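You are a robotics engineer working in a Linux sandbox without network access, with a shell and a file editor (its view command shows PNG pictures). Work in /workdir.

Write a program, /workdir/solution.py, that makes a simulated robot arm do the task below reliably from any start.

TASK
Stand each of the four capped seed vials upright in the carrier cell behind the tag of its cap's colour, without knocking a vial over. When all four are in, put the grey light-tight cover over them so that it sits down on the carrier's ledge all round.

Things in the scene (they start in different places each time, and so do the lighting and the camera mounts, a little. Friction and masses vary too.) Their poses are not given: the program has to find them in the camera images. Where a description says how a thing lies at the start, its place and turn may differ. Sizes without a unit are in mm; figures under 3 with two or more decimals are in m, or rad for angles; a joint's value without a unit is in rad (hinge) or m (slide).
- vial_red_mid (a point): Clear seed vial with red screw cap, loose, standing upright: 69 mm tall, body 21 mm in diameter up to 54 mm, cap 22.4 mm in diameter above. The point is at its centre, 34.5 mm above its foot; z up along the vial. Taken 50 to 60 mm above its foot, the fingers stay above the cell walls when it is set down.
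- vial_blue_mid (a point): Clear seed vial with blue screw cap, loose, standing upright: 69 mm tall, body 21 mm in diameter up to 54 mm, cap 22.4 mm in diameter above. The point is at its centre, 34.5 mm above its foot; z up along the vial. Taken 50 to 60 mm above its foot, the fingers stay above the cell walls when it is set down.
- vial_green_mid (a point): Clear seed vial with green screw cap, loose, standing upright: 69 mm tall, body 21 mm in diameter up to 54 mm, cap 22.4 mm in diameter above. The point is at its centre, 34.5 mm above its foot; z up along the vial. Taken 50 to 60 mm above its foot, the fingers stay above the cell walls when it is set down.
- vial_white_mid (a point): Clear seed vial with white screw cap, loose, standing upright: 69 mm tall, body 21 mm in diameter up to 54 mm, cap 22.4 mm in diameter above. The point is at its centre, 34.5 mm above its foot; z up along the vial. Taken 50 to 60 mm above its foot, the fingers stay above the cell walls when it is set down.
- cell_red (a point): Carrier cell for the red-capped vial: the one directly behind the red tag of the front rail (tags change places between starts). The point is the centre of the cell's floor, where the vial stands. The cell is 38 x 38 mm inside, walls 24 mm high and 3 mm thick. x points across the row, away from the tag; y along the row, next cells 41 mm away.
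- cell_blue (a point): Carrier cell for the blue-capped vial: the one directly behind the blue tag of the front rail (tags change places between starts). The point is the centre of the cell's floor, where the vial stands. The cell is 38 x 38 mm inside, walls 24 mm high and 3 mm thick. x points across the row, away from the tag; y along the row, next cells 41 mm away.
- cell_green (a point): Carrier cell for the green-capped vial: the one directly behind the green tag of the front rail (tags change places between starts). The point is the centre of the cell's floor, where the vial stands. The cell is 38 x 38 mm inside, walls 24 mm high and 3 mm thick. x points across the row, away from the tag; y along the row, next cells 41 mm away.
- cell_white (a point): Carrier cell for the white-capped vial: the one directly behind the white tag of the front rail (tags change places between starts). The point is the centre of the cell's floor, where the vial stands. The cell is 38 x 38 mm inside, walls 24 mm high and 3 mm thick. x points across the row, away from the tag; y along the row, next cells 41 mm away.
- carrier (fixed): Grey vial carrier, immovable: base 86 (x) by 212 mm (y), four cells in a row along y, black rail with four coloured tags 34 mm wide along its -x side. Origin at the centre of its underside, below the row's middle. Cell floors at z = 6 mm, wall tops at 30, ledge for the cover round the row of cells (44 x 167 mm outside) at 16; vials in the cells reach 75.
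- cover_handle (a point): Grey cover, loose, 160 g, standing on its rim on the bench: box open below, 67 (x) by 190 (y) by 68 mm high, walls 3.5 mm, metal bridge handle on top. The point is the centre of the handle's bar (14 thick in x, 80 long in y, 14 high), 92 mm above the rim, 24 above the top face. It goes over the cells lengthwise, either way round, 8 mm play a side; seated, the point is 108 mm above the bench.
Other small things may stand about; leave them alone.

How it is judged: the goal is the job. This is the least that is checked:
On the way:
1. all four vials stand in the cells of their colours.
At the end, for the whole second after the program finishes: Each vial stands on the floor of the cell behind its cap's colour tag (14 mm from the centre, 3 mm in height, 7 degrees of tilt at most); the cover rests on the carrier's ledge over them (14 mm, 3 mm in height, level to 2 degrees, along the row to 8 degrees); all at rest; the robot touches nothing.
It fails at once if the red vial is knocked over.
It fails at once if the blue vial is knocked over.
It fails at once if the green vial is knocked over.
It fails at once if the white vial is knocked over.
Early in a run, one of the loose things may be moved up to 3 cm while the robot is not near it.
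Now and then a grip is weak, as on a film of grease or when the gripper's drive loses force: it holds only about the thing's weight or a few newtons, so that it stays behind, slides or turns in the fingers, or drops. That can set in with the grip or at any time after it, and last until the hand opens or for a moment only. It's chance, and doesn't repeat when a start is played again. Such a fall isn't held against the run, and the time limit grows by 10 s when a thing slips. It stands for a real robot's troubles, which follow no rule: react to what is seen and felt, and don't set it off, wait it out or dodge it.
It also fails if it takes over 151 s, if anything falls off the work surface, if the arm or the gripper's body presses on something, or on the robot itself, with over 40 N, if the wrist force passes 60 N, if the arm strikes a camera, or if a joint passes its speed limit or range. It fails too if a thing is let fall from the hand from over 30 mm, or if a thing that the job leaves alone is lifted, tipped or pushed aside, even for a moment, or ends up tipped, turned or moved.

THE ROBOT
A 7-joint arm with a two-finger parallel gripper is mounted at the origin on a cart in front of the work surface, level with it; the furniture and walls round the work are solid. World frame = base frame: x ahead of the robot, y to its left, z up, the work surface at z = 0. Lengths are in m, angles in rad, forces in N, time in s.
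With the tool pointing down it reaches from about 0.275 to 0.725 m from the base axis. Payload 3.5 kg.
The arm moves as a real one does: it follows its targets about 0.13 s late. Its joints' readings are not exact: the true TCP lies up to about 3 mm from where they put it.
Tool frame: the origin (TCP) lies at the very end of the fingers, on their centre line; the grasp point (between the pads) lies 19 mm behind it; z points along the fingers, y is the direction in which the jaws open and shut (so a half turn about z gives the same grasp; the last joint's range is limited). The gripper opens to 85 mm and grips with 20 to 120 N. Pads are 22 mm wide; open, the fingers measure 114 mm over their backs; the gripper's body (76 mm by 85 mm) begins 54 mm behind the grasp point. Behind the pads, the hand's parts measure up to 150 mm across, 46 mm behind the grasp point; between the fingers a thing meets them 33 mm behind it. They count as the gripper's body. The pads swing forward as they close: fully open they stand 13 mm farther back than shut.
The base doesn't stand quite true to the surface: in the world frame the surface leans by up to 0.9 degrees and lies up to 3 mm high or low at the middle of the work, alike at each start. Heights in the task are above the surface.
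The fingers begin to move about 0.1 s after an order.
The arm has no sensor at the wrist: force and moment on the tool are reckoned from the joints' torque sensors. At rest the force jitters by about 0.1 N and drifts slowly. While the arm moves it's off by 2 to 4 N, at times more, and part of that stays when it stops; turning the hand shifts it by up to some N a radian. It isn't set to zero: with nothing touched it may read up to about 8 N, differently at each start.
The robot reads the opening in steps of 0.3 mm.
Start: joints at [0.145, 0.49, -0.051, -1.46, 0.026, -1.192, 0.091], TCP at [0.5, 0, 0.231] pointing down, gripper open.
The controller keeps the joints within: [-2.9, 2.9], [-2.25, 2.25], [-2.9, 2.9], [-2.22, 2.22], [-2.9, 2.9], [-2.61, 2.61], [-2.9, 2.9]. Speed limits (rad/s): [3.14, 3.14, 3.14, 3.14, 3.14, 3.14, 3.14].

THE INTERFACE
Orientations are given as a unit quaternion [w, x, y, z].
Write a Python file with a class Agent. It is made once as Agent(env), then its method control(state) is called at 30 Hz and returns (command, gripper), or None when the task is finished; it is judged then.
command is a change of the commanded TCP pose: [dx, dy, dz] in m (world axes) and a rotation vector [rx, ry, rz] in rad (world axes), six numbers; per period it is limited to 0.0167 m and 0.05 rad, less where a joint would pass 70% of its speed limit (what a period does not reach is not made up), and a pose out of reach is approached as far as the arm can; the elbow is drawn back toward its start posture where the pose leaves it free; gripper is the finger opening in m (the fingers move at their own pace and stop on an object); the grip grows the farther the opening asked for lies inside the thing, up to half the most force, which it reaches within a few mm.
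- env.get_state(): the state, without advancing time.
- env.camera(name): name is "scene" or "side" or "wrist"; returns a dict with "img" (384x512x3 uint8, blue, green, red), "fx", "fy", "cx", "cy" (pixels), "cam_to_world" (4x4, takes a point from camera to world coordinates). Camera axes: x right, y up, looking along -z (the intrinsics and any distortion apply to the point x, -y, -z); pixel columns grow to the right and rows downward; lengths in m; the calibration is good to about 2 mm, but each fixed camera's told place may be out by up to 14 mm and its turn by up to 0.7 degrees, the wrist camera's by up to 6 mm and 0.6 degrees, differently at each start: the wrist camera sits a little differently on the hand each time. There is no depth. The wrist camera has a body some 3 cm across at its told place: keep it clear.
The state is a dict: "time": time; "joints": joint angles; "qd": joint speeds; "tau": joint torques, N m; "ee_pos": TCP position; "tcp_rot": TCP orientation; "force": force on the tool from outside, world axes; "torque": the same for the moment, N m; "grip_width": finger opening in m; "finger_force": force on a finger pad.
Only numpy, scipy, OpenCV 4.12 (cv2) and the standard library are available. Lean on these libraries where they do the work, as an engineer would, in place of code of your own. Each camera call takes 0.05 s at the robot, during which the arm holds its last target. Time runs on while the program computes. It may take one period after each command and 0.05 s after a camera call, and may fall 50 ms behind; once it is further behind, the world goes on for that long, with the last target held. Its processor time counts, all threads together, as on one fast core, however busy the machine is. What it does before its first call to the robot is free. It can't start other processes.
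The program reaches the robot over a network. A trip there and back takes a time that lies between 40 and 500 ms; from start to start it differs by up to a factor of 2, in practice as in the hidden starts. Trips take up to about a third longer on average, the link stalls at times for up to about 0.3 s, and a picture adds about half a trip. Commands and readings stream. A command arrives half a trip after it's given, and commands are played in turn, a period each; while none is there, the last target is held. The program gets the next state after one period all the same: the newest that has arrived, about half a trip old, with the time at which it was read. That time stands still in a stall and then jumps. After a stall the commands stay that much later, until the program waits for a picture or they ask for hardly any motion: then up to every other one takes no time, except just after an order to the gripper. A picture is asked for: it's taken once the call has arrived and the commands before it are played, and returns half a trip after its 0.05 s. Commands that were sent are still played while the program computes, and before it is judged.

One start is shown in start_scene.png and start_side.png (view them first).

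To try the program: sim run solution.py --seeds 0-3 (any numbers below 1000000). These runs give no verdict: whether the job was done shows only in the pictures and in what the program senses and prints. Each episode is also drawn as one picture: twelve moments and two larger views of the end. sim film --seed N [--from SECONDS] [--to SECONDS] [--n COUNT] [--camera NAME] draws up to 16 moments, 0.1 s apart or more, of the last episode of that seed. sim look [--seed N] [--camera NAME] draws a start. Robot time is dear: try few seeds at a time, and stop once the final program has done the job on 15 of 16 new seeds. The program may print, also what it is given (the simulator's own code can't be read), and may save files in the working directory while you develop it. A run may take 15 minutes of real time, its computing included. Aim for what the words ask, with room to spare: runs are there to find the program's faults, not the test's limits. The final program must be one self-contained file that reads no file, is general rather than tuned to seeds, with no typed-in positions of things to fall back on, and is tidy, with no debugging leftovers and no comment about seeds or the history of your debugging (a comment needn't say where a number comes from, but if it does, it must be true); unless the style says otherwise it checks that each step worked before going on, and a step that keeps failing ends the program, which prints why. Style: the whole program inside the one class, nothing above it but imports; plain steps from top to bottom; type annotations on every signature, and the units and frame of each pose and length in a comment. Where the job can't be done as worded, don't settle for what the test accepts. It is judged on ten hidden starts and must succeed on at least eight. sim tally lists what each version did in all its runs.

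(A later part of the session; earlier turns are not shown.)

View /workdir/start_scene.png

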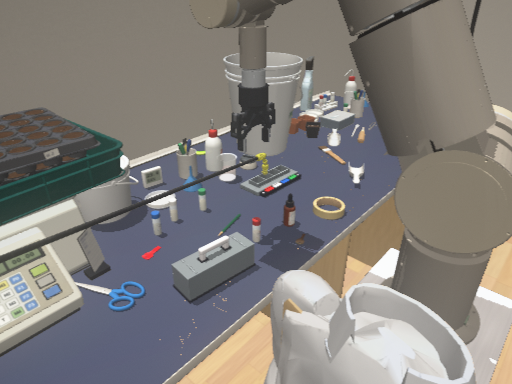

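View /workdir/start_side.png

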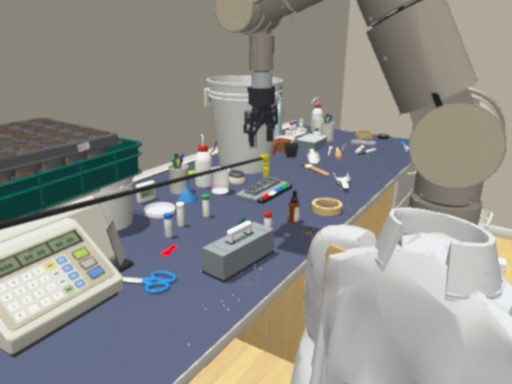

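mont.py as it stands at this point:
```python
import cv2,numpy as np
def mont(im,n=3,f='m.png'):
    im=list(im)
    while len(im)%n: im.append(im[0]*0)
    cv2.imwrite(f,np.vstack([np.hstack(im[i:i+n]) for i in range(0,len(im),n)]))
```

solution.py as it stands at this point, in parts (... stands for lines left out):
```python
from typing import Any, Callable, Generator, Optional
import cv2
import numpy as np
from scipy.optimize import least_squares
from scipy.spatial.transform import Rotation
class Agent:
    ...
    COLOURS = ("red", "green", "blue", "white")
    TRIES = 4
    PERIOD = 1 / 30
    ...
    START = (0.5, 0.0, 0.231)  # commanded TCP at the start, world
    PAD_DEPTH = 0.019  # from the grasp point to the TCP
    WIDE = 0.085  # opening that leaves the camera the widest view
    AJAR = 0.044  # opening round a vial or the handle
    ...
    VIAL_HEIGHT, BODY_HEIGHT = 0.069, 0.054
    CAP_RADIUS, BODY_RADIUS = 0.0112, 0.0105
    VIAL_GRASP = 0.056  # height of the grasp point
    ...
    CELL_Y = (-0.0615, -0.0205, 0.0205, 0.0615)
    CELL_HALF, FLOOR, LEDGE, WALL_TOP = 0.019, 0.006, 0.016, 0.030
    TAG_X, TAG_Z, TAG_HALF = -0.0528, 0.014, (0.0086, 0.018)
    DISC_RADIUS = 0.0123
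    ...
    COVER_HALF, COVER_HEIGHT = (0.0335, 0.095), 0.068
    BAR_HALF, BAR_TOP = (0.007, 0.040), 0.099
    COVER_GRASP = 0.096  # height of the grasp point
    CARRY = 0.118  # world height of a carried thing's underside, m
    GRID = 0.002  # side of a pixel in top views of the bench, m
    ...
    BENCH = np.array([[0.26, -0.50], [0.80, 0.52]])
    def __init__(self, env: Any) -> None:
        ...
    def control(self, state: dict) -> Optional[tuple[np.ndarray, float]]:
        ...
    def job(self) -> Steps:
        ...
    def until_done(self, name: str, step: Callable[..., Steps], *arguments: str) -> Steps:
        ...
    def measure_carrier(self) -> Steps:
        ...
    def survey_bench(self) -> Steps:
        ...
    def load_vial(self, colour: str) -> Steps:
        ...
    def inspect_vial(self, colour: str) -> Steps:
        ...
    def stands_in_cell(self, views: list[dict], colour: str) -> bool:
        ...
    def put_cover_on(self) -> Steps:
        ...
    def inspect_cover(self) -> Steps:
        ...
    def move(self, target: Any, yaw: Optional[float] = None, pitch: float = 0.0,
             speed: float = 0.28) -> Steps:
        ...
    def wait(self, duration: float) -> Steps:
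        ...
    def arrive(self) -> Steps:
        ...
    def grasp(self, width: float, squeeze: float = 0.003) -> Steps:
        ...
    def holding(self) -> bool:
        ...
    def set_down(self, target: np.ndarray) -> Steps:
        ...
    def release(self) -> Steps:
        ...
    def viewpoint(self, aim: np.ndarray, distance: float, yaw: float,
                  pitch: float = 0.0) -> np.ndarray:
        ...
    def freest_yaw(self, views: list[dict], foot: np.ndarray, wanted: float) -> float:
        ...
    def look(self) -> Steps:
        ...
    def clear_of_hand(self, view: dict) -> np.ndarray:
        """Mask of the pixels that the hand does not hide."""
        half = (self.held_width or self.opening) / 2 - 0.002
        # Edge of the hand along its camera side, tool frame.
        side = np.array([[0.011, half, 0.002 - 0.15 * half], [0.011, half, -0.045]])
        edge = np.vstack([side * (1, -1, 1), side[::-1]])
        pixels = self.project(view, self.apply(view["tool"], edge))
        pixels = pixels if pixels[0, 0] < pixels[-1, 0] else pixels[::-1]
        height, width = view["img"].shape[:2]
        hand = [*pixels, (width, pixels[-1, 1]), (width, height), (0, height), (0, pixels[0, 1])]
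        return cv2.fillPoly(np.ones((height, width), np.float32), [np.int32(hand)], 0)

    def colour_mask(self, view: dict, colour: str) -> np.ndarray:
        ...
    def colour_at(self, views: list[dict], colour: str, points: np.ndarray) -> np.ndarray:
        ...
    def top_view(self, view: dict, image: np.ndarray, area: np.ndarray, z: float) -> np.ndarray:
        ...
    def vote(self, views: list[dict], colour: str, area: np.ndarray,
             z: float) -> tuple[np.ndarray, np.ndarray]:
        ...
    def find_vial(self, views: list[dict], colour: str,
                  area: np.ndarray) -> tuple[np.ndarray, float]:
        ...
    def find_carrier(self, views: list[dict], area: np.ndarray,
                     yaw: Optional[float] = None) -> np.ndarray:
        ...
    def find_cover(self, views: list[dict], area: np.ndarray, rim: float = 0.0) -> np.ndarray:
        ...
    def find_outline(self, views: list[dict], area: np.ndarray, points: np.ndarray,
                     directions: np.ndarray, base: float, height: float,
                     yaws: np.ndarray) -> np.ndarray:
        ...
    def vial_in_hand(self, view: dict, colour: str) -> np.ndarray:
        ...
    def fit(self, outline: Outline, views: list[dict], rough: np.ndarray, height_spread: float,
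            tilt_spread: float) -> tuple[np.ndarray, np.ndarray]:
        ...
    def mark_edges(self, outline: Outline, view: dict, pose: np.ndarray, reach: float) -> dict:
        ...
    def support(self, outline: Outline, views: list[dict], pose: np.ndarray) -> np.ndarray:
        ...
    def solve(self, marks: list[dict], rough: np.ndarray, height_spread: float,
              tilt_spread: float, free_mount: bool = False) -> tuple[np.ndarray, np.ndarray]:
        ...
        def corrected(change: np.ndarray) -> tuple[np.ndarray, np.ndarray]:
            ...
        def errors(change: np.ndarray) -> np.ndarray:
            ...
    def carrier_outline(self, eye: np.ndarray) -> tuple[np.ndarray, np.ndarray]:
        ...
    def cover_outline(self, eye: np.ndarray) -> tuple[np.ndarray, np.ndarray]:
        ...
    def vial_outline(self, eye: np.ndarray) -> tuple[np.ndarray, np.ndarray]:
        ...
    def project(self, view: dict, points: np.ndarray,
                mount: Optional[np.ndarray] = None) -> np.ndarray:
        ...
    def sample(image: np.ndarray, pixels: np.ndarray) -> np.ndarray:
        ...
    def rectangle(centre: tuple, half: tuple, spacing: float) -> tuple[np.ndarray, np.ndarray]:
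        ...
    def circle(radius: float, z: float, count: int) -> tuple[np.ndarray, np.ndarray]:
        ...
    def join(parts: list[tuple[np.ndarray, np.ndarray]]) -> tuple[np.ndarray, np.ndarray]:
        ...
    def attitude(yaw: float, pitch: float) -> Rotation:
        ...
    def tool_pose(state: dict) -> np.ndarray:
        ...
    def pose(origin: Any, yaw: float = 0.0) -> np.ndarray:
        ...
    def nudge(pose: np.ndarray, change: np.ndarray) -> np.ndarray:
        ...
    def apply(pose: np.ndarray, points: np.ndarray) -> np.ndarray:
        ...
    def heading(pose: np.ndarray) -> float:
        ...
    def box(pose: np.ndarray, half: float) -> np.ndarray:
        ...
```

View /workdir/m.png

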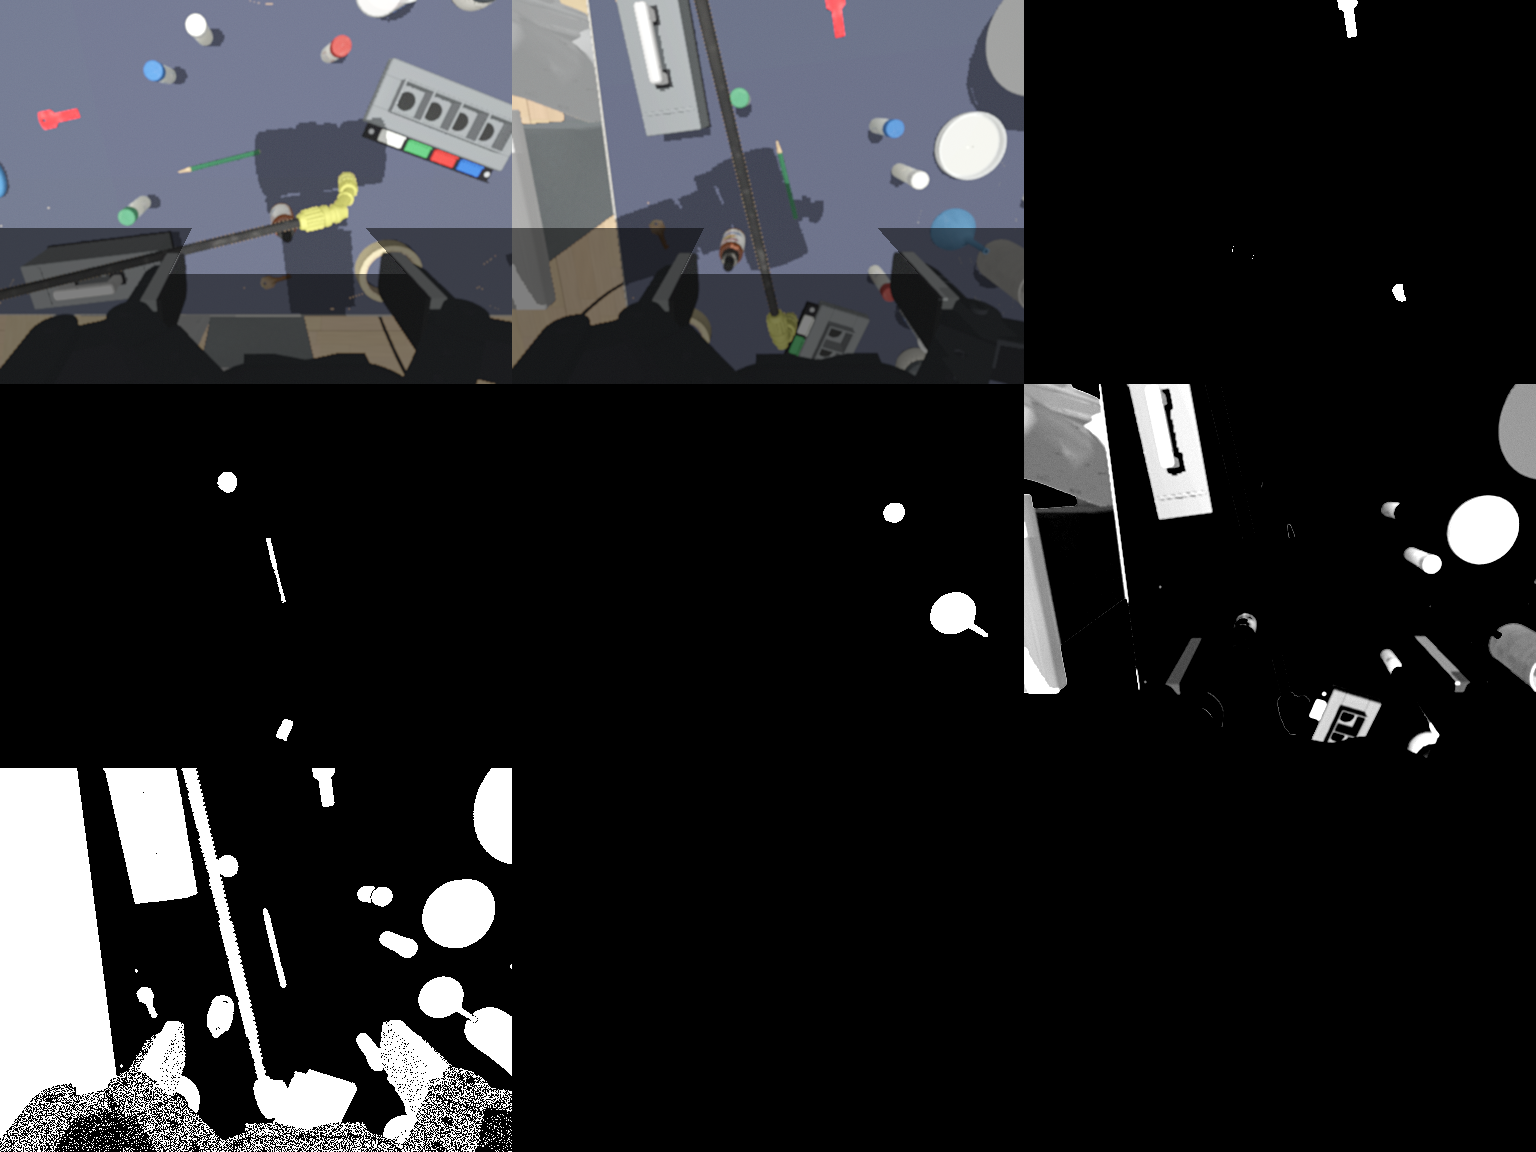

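```bash
cd /workdir; python3 - <<'E'
s=open('solution.py').read()
s=s.replace("""        # Edge of the hand along its camera side, tool frame.
        side = np.array([[0.011, half, 0.002 - 0.15 * half], [0.011, half, -0.045]])
""","""        tip = 0.002 - 0.25 * half  # the pads draw back as they open
        # Border of the gap between the fingers, tool frame.
        side = np.array([[0.011, half, tip], [-0.011, half, tip], [-0.011, half, -0.045]])
""")
open('solution.py','w').write(s)
E
cat > tail.py <<'E'


import pickle, os
np.set_printoptions(suppress=True, precision=4, linewidth=170)
Base = Agent
class Agent(Base):
    def __init__(s, env):
        s.V=[]; s.L=[]; super().__init__(env)
    def P(s,*a): print(f"[{s.state['time']:.1f}]",*a)
    def look(s):
        v=yield from super().look(); s.V.append({k:v[k] for k in ('img','fx','fy','cx','cy','cam_to_world','tool','clear')}|{'t':s.state['time'],'held':s.held_width,'opening':s.opening}); return v
    def measure_carrier(s):
        yield from super().measure_carrier(); s.P('carrier',s.carrier[:3,3],round(s.heading(s.carrier),3),s.carrier[:2,2],'mount',s.mount[:3,3],s.mount[:3,3]-s.told_mount[:3,3],'lag',round(s.lag(),2))
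    def lag(s):
        a=np.array([l[0]['ee_pos'] for l in s.L]);b=np.array([l[1] for l in s.L]);return np.argmin([np.abs(a[k:]-b[:len(b)-k]).mean() for k in range(30)])/30
    def find_vial(s,v,c,a):
        r=super().find_vial(v,c,a); s.last=(c,round(r[1],2))
        if len(v)>4 or len(v)==1: s.P(' find',c,r[0][:2,3],round(r[1],2))
        return r
    def fit(s,o,v,*a):
        r=super().fit(o,v,*a)
        if o!=s.carrier_outline: s.P(' fit',o.__name__[:5],getattr(s,'last',''),r[0][:3,3],r[0][:2,2],round(s.heading(r[0]),2),r[1].round(2))
        return r
    def grasp(s,*a,**k):
        r=yield from super().grasp(*a,**k); s.P(' grasp',r,round(s.state['grip_width'],4),round(s.state['finger_force'],1),'yaw',round(s.yaw,2)); return r
    def set_down(s,t,*a):
        r=yield from super().set_down(t,*a); s.P(' down',r,'cmd-t',s.position-t,'read-t',round(s.state['ee_pos'][2]-t[2],4),s.state['force'].round(1),round(s.state['grip_width'],4),round(s.state['finger_force'],1)); return r
    def control(s,st):
        try: r=super().control(st)
        except Exception:
            import traceback; print(traceback.format_exc()); r=None
        s.L.append((st,s.position.copy(),s.opening,s.held_width))
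        if r is None:
            k=f"{abs(s.L[0][0]['force'][0])*1e4:.0f}"
            pickle.dump(dict(V=s.V,L=s.L,mount=s.mount,told=s.told_mount,carrier=s.carrier,cells=s.cells,vials=s.vials,cover=s.cover),open(f'd/r{k}.pkl','wb')); print('saved',k)
        return r
E
cat solution.py tail.py > dbg.py; sim run dbg.py --seeds 1
```

```text
seed 1: ran (85.43 s, 1.94 s of it while the program computed)
  peaks (forces smoothed over 0.04 s; joint_speed as a share of its limit): {'wrist_N': 13.21, 'joint_speed': 0.66}
  printed:
    [8.1] carrier [ 0.6028 -0.2074 -0.0011] 0.311 [-0.0016  0.001 ] mount [ 0.0698 -0.008  -0.1424] [0.0027 0.0029 0.0005] lag 0.23
    [15.2]  find red [0.666 0.118] 0.93
    [15.2]  find green [0.7   0.028] 0.97
    [15.2]  find blue [0.438 0.048] 0.93
    [15.2]  find white [0.496 0.   ] 0.9
    [18.8]  fit vial_ ('red', 0.95) [ 0.6672  0.1183 -0.0055] [0.0002 0.0067] 0.01 [0.94 1.  ]
    [21.5]  grasp True 0.0205 56.3 yaw 2.44
    [26.5]  down None cmd-t [ 0.      0.     -0.0029] read-t -0.001 [-0.6  5.7  6.2] 0.0205 56.8
    [28.5]  find red [ 0.584  -0.1488] 0.97
    [30.9]  fit vial_ ('green', 0.98) [ 0.7003  0.0271 -0.0055] [-0.0014  0.0039] 0.15 [0.92 1.  ]
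    [33.9]  grasp True 0.0205 56.8 yaw 0.39
    [39.2]  down None cmd-t [ 0.      0.     -0.0035] read-t -0.0017 [0.2 6.3 6.7] 0.0205 57.2
    [41.2]  find green [ 0.5985 -0.1879] 0.93
    [44.0]  fit vial_ ('blue', 0.97) [ 0.4368  0.0455 -0.0036] [0.0009 0.0068] -0.0 [0.94 0.98]
    [46.7]  grasp True 0.0205 56.5 yaw 2.46
    [51.8]  down None cmd-t [ 0.      0.     -0.0026] read-t -0.0007 [-0.6  6.2  6.7] 0.0205 56.8
    [53.8]  find blue [ 0.6111 -0.2289] 0.9
    [56.5]  fit vial_ ('white', 0.91) [ 0.4956 -0.0006 -0.0026] [-0.0001  0.0084] 0.0 [1.   0.98]
    [58.8]  grasp True 0.0205 55.8 yaw 1.92
    [63.7]  down None cmd-t [ 0.      0.     -0.0014] read-t 0.0004 [0.5 5.3 5.5] 0.0205 56.2
    [65.6]  find white [ 0.6216 -0.2659] 0.48
    [69.9]  fit cover ('white', 0.48) [ 0.3639  0.3546 -0.0069] [-0.0004  0.0011] 0.27 [1.   0.98]
    [72.6]  grasp True 0.0128 60.9 yaw 1.84
    [80.3]  down None cmd-t [ 0.      0.     -0.0035] read-t -0.0016 [-0.9  7.1  5.2] 0.0128 61.1
    [83.8]  fit cover ('white', 0.48) [ 0.6048 -0.2087  0.0126] [0.003  0.0055] 0.31 [0.98 0.85]
    Done at 83.8 s: four vials in their cells, cover seated.
    saved 1421
seed 1 drawn, picture: /workdir/pics/film_3_1.png
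1 run
```

View /workdir/pics/film_3_1.png

```bash
cd /workdir; cat > show.py <<'E'
import pickle,sys,numpy as np,cv2
from mont import *
d=pickle.load(open(f'd/r{sys.argv[1]}.pkl','rb'))
a,b=float(sys.argv[2]),float(sys.argv[3])
im=[]
for i,v in enumerate(d['V']):
    if a<=v['t']<=b:
        I=v['img'].copy(); cv2.drawContours(I,cv2.findContours(v['clear'].astype(np.uint8),0,2)[0],-1,(0,255,255),1); cv2.putText(I,f"{i} t={v['t']:.1f}",(5,20),0,.6,(0,0,255),2); im.append(I)
mont(im,4 if len(im)>6 else 3)
E
python3 show.py 1421 16 90; python3 -c "
import pickle,numpy as np
np.set_printoptions(suppress=True,precision=4,linewidth=150)
d=pickle.load(open('d/r1421.pkl','rb'))
for s,p,o,h in d['L'][::2]:
    if 20.3<s['time']<21.8 or 25<s['time']<27.2 or 79<s['time']<80.8: print(round(s['time'],2),p[2].round(4),s['ee_pos'][2].round(4),s['force'].round(1),round(o,4),round(s['grip_width'],4),round(s['finger_force'],1))
q=np.array([l[0]['qd'] for l in d['L']]);print(abs(q).max(0),[round(d['L'][i][0]['time'],1) for i in abs(q).argmax(0)]);q=np.array([l[0]['joints'] for l in d['L']]);print(q.min(0),q.max(0))
"
```

View /workdir/m.png

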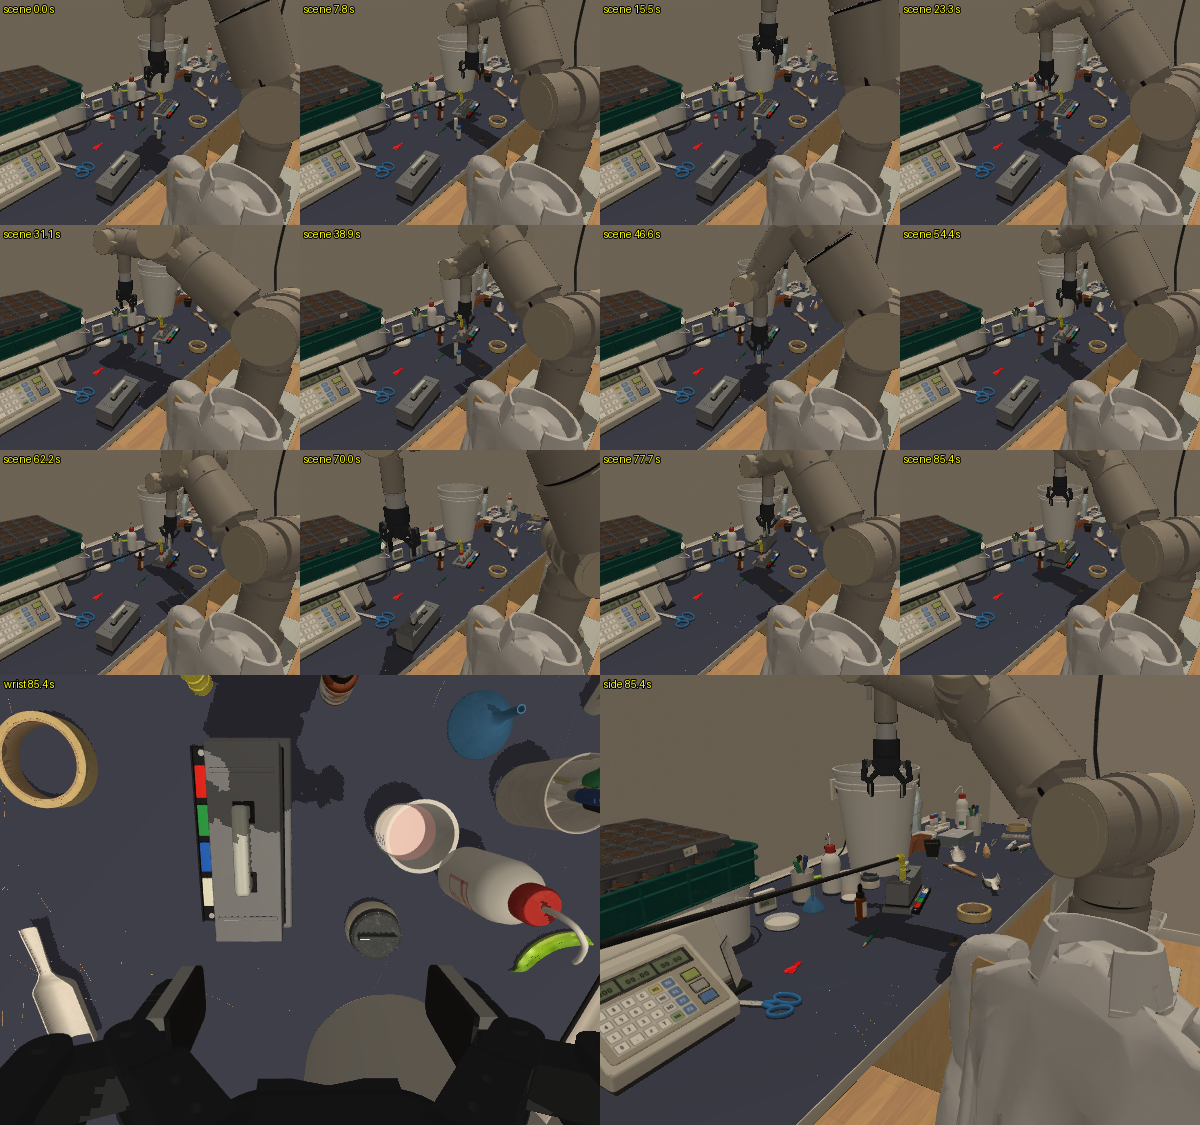

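```text
20.34 0.0363 0.0705 [-2.1  6.9 -0.2] 0.044 0.0439 0.0
20.41 0.0321 0.0583 [-1.9  6.5 -0.1] 0.044 0.0439 0.0
20.48 0.0315 0.0474 [-1.4  5.3 -0.3] 0.044 0.0439 0.0
20.54 0.0315 0.0386 [-1.2  5.6  0.7] 0.044 0.0439 0.0
20.61 0.0315 0.0332 [-1.7  5.   0. ] 0.044 0.0439 0.0
20.68 0.0315 0.0315 [-1.7  4.5  0.9] 0.044 0.0439 0.0
20.74 0.0315 0.0317 [-2.1  4.6  1.5] 0.0402 0.0439 0.0
20.81 0.0315 0.032 [-2.2  4.3  1.2] 0.0364 0.0439 0.0
20.88 0.0315 0.0324 [-2.4  4.3  0.3] 0.0326 0.0439 0.0
20.94 0.0315 0.0326 [-2.4  4.7  0.4] 0.0289 0.0407 0.0
21.01 0.0315 0.0323 [-2.3  4.7  0.3] 0.0251 0.037 0.0
21.07 0.0315 0.0321 [-2.3  4.4  0.4] 0.0213 0.033 0.0
21.14 0.0315 0.0319 [-2.3  4.3  0.2] 0.0194 0.0292 0.0
21.21 0.0315 0.0319 [-2.   4.3  0.3] 0.0194 0.0255 0.0
21.27 0.0315 0.0319 [-2.5  4.5  2.5] 0.0194 0.0218 11.1
21.34 0.0315 0.0321 [-2.2  4.6  0.3] 0.0194 0.0205 56.1
21.41 0.0315 0.0321 [-2.4  4.5  1.3] 0.0194 0.0205 56.2
21.48 0.0315 0.032 [-2.5  4.4  2.4] 0.0194 0.0205 56.3
21.54 0.0322 0.032 [-2.5  4.4  2.9] 0.0194 0.0205 56.3
21.61 0.0369 0.032 [-2.4  4.4  3.2] 0.0194 0.0205 56.3
21.68 0.0454 0.032 [-2.1  4.5  3. ] 0.0194 0.0205 56.3
21.74 0.0569 0.0321 [-1.9  4.9 -0.1] 0.0194 0.0205 56.2
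25.03 0.0594 0.0762 [0.4 5.7 0.3] 0.0194 0.0205 56.2
25.1 0.0548 0.0725 [1.1 6.1 0.4] 0.0194 0.0205 56.2
25.17 0.0508 0.0672 [0.8 5.8 1.3] 0.0194 0.0205 56.2
25.23 0.0478 0.0617 [-0.1  6.1  0.9] 0.0194 0.0205 56.2
25.3 0.0461 0.0566 [0.7 5.9 0.5] 0.0194 0.0205 56.2
25.37 0.0458 0.0522 [ 0.4  5.9 -0.7] 0.0194 0.0205 56.2
25.43 0.0458 0.0488 [0.2 5.5 0.2] 0.0194 0.0205 56.2
25.5 0.0455 0.0467 [ 0.2  5.7 -0.4] 0.0194 0.0205 56.2
25.57 0.0449 0.046 [ 0.2  5.6 -0.3] 0.0194 0.0205 56.2
25.63 0.0443 0.0462 [ 0.3  5.4 -0.1] 0.0194 0.0205 56.2
25.7 0.044 0.046 [ 0.6  5.8 -0.4] 0.0194 0.0205 56.2
25.77 0.0437 0.0458 [ 0.4  5.8 -0.2] 0.0194 0.0205 56.2
25.83 0.0434 0.0454 [ 0.5  5.9 -0. ] 0.0194 0.0205 56.2
25.9 0.0428 0.0448 [ 0.1  6.  -0.4] 0.0194 0.0205 56.2
25.97 0.0425 0.0444 [ 0.7  5.8 -0.2] 0.0194 0.0205 56.2
26.03 0.0419 0.044 [ 0.7  5.4 -0.2] 0.0194 0.0205 56.2
26.1 0.0416 0.0435 [ 0.7  5.3 -0.4] 0.0194 0.0205 56.2
26.17 0.041 0.0429 [ 0.   5.5 -0.4] 0.0194 0.0205 56.2
26.23 0.0404 0.0425 [ 0.4  5.6 -0.6] 0.0194 0.0205 56.2
26.3 0.0401 0.0421 [ 0.5  5.4 -0.4] 0.0194 0.0205 56.2
26.37 0.0395 0.0416 [ 0.5  5.7 -0.4] 0.0194 0.0205 56.2
26.43 0.0389 0.041 [ 0.4  5.1 -0.6] 0.0194 0.0205 56.2
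26.5 0.0389 0.0409 [-0.3  5.9  3.8] 0.0194 0.0205 56.5
26.57 0.0389 0.0408 [-0.7  6.1  8.2] 0.0221 0.0205 56.9
26.63 0.0389 0.0408 [-1.2  6.4 11.9] 0.0276 0.0205 57.2
26.7 0.0389 0.0408 [-1.3  6.5 12.7] 0.0331 0.0205 57.3
26.77 0.0389 0.0406 [-0.6  6.2 11.2] 0.0385 0.0218 12.1
26.83 0.0389 0.0395 [ 0.2  5.1 -0.2] 0.044 0.0267 0.0
26.9 0.0389 0.039 [ 0.6  5.  -0.1] 0.044 0.0323 0.0
26.97 0.0418 0.039 [ 0.5  4.9 -0.3] 0.044 0.0376 0.0
27.03 0.0494 0.0389 [ 0.5  5.2 -0.3] 0.044 0.0432 0.0
27.1 0.0608 0.039 [ 0.6  5.  -0.3] 0.044 0.0439 0.0
27.17 0.0745 0.0393 [ 1.   4.5 -1.7] 0.044 0.0439 0.0
79.07 0.0959 0.0988 [ 0.9  5.6 -1.7] 0.006 0.0128 60.4
79.13 0.0959 0.0972 [ 1.6  5.9 -1.7] 0.006 0.0128 60.4
79.2 0.0953 0.0965 [ 1.3  5.8 -1.6] 0.006 0.0128 60.4
79.27 0.0947 0.0965 [ 1.3  5.6 -1.7] 0.006 0.0128 60.4
79.33 0.0944 0.0965 [ 1.5  5.8 -1.5] 0.006 0.0128 60.4
79.4 0.0944 0.0962 [ 1.5  5.8 -1.5] 0.006 0.0128 60.4
79.47 0.0941 0.0959 [ 1.3  5.4 -1.2] 0.006 0.0128 60.4
79.53 0.0935 0.0953 [ 0.8  5.4 -1.3] 0.006 0.0128 60.4
79.6 0.0929 0.0948 [ 0.6  5.3 -1.5] 0.006 0.0128 60.4
79.67 0.0926 0.0945 [ 0.7  5.4 -1.3] 0.006 0.0128 60.4
79.73 0.0923 0.0942 [ 1.   5.3 -1.2] 0.006 0.0128 60.4
79.8 0.0917 0.0935 [ 0.6  5.3 -1.6] 0.006 0.0128 60.4
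79.87 0.0911 0.0929 [ 0.3  5.6 -1.1] 0.006 0.0128 60.4
79.93 0.0905 0.0926 [ 0.3  5.6 -1.1] 0.006 0.0128 60.4
80.0 0.0902 0.0922 [ 0.2  5.4 -1. ] 0.006 0.0128 60.4
80.07 0.0896 0.0917 [ 0.2  5.6 -0.9] 0.006 0.0128 60.4
80.13 0.089 0.0911 [ 0.4  5.7 -1.1] 0.006 0.0128 60.4
80.2 0.0887 0.0906 [ 0.4  6.  -1. ] 0.006 0.0128 60.4
80.27 0.0884 0.0903 [-0.3  6.3  1. ] 0.006 0.0128 60.6
80.33 0.0884 0.0903 [-0.7  7.1  6.5] 0.0102 0.0128 61.5
80.4 0.0884 0.0903 [-1.5  7.9 10. ] 0.0187 0.0128 62.0
80.47 0.0884 0.0903 [-1.8  7.9 11.2] 0.0271 0.0128 62.1
80.53 0.0884 0.0902 [-1.9  8.1 12. ] 0.0356 0.0128 62.2
80.6 0.0884 0.0893 [ 0.4  5.7 -0. ] 0.044 0.0168 0.0
80.67 0.0884 0.0886 [ 0.1  5.5 -0.1] 0.044 0.0252 0.0
80.73 0.0884 0.0886 [0.2 5.6 0.2] 0.044 0.0336 0.0
[0.8904 0.848  2.0774 1.9221 1.8312 1.1723 1.6268] [67.2, 83.2, 83.3, 83.2, 83.3, 83.2, 35.7]
[-0.5253  0.2431 -0.1551 -1.9019 -0.6897 -1.9406 -2.2971] [ 0.9072  1.1338  0.863  -0.3129  0.1033 -0.5753  0.9771]
```

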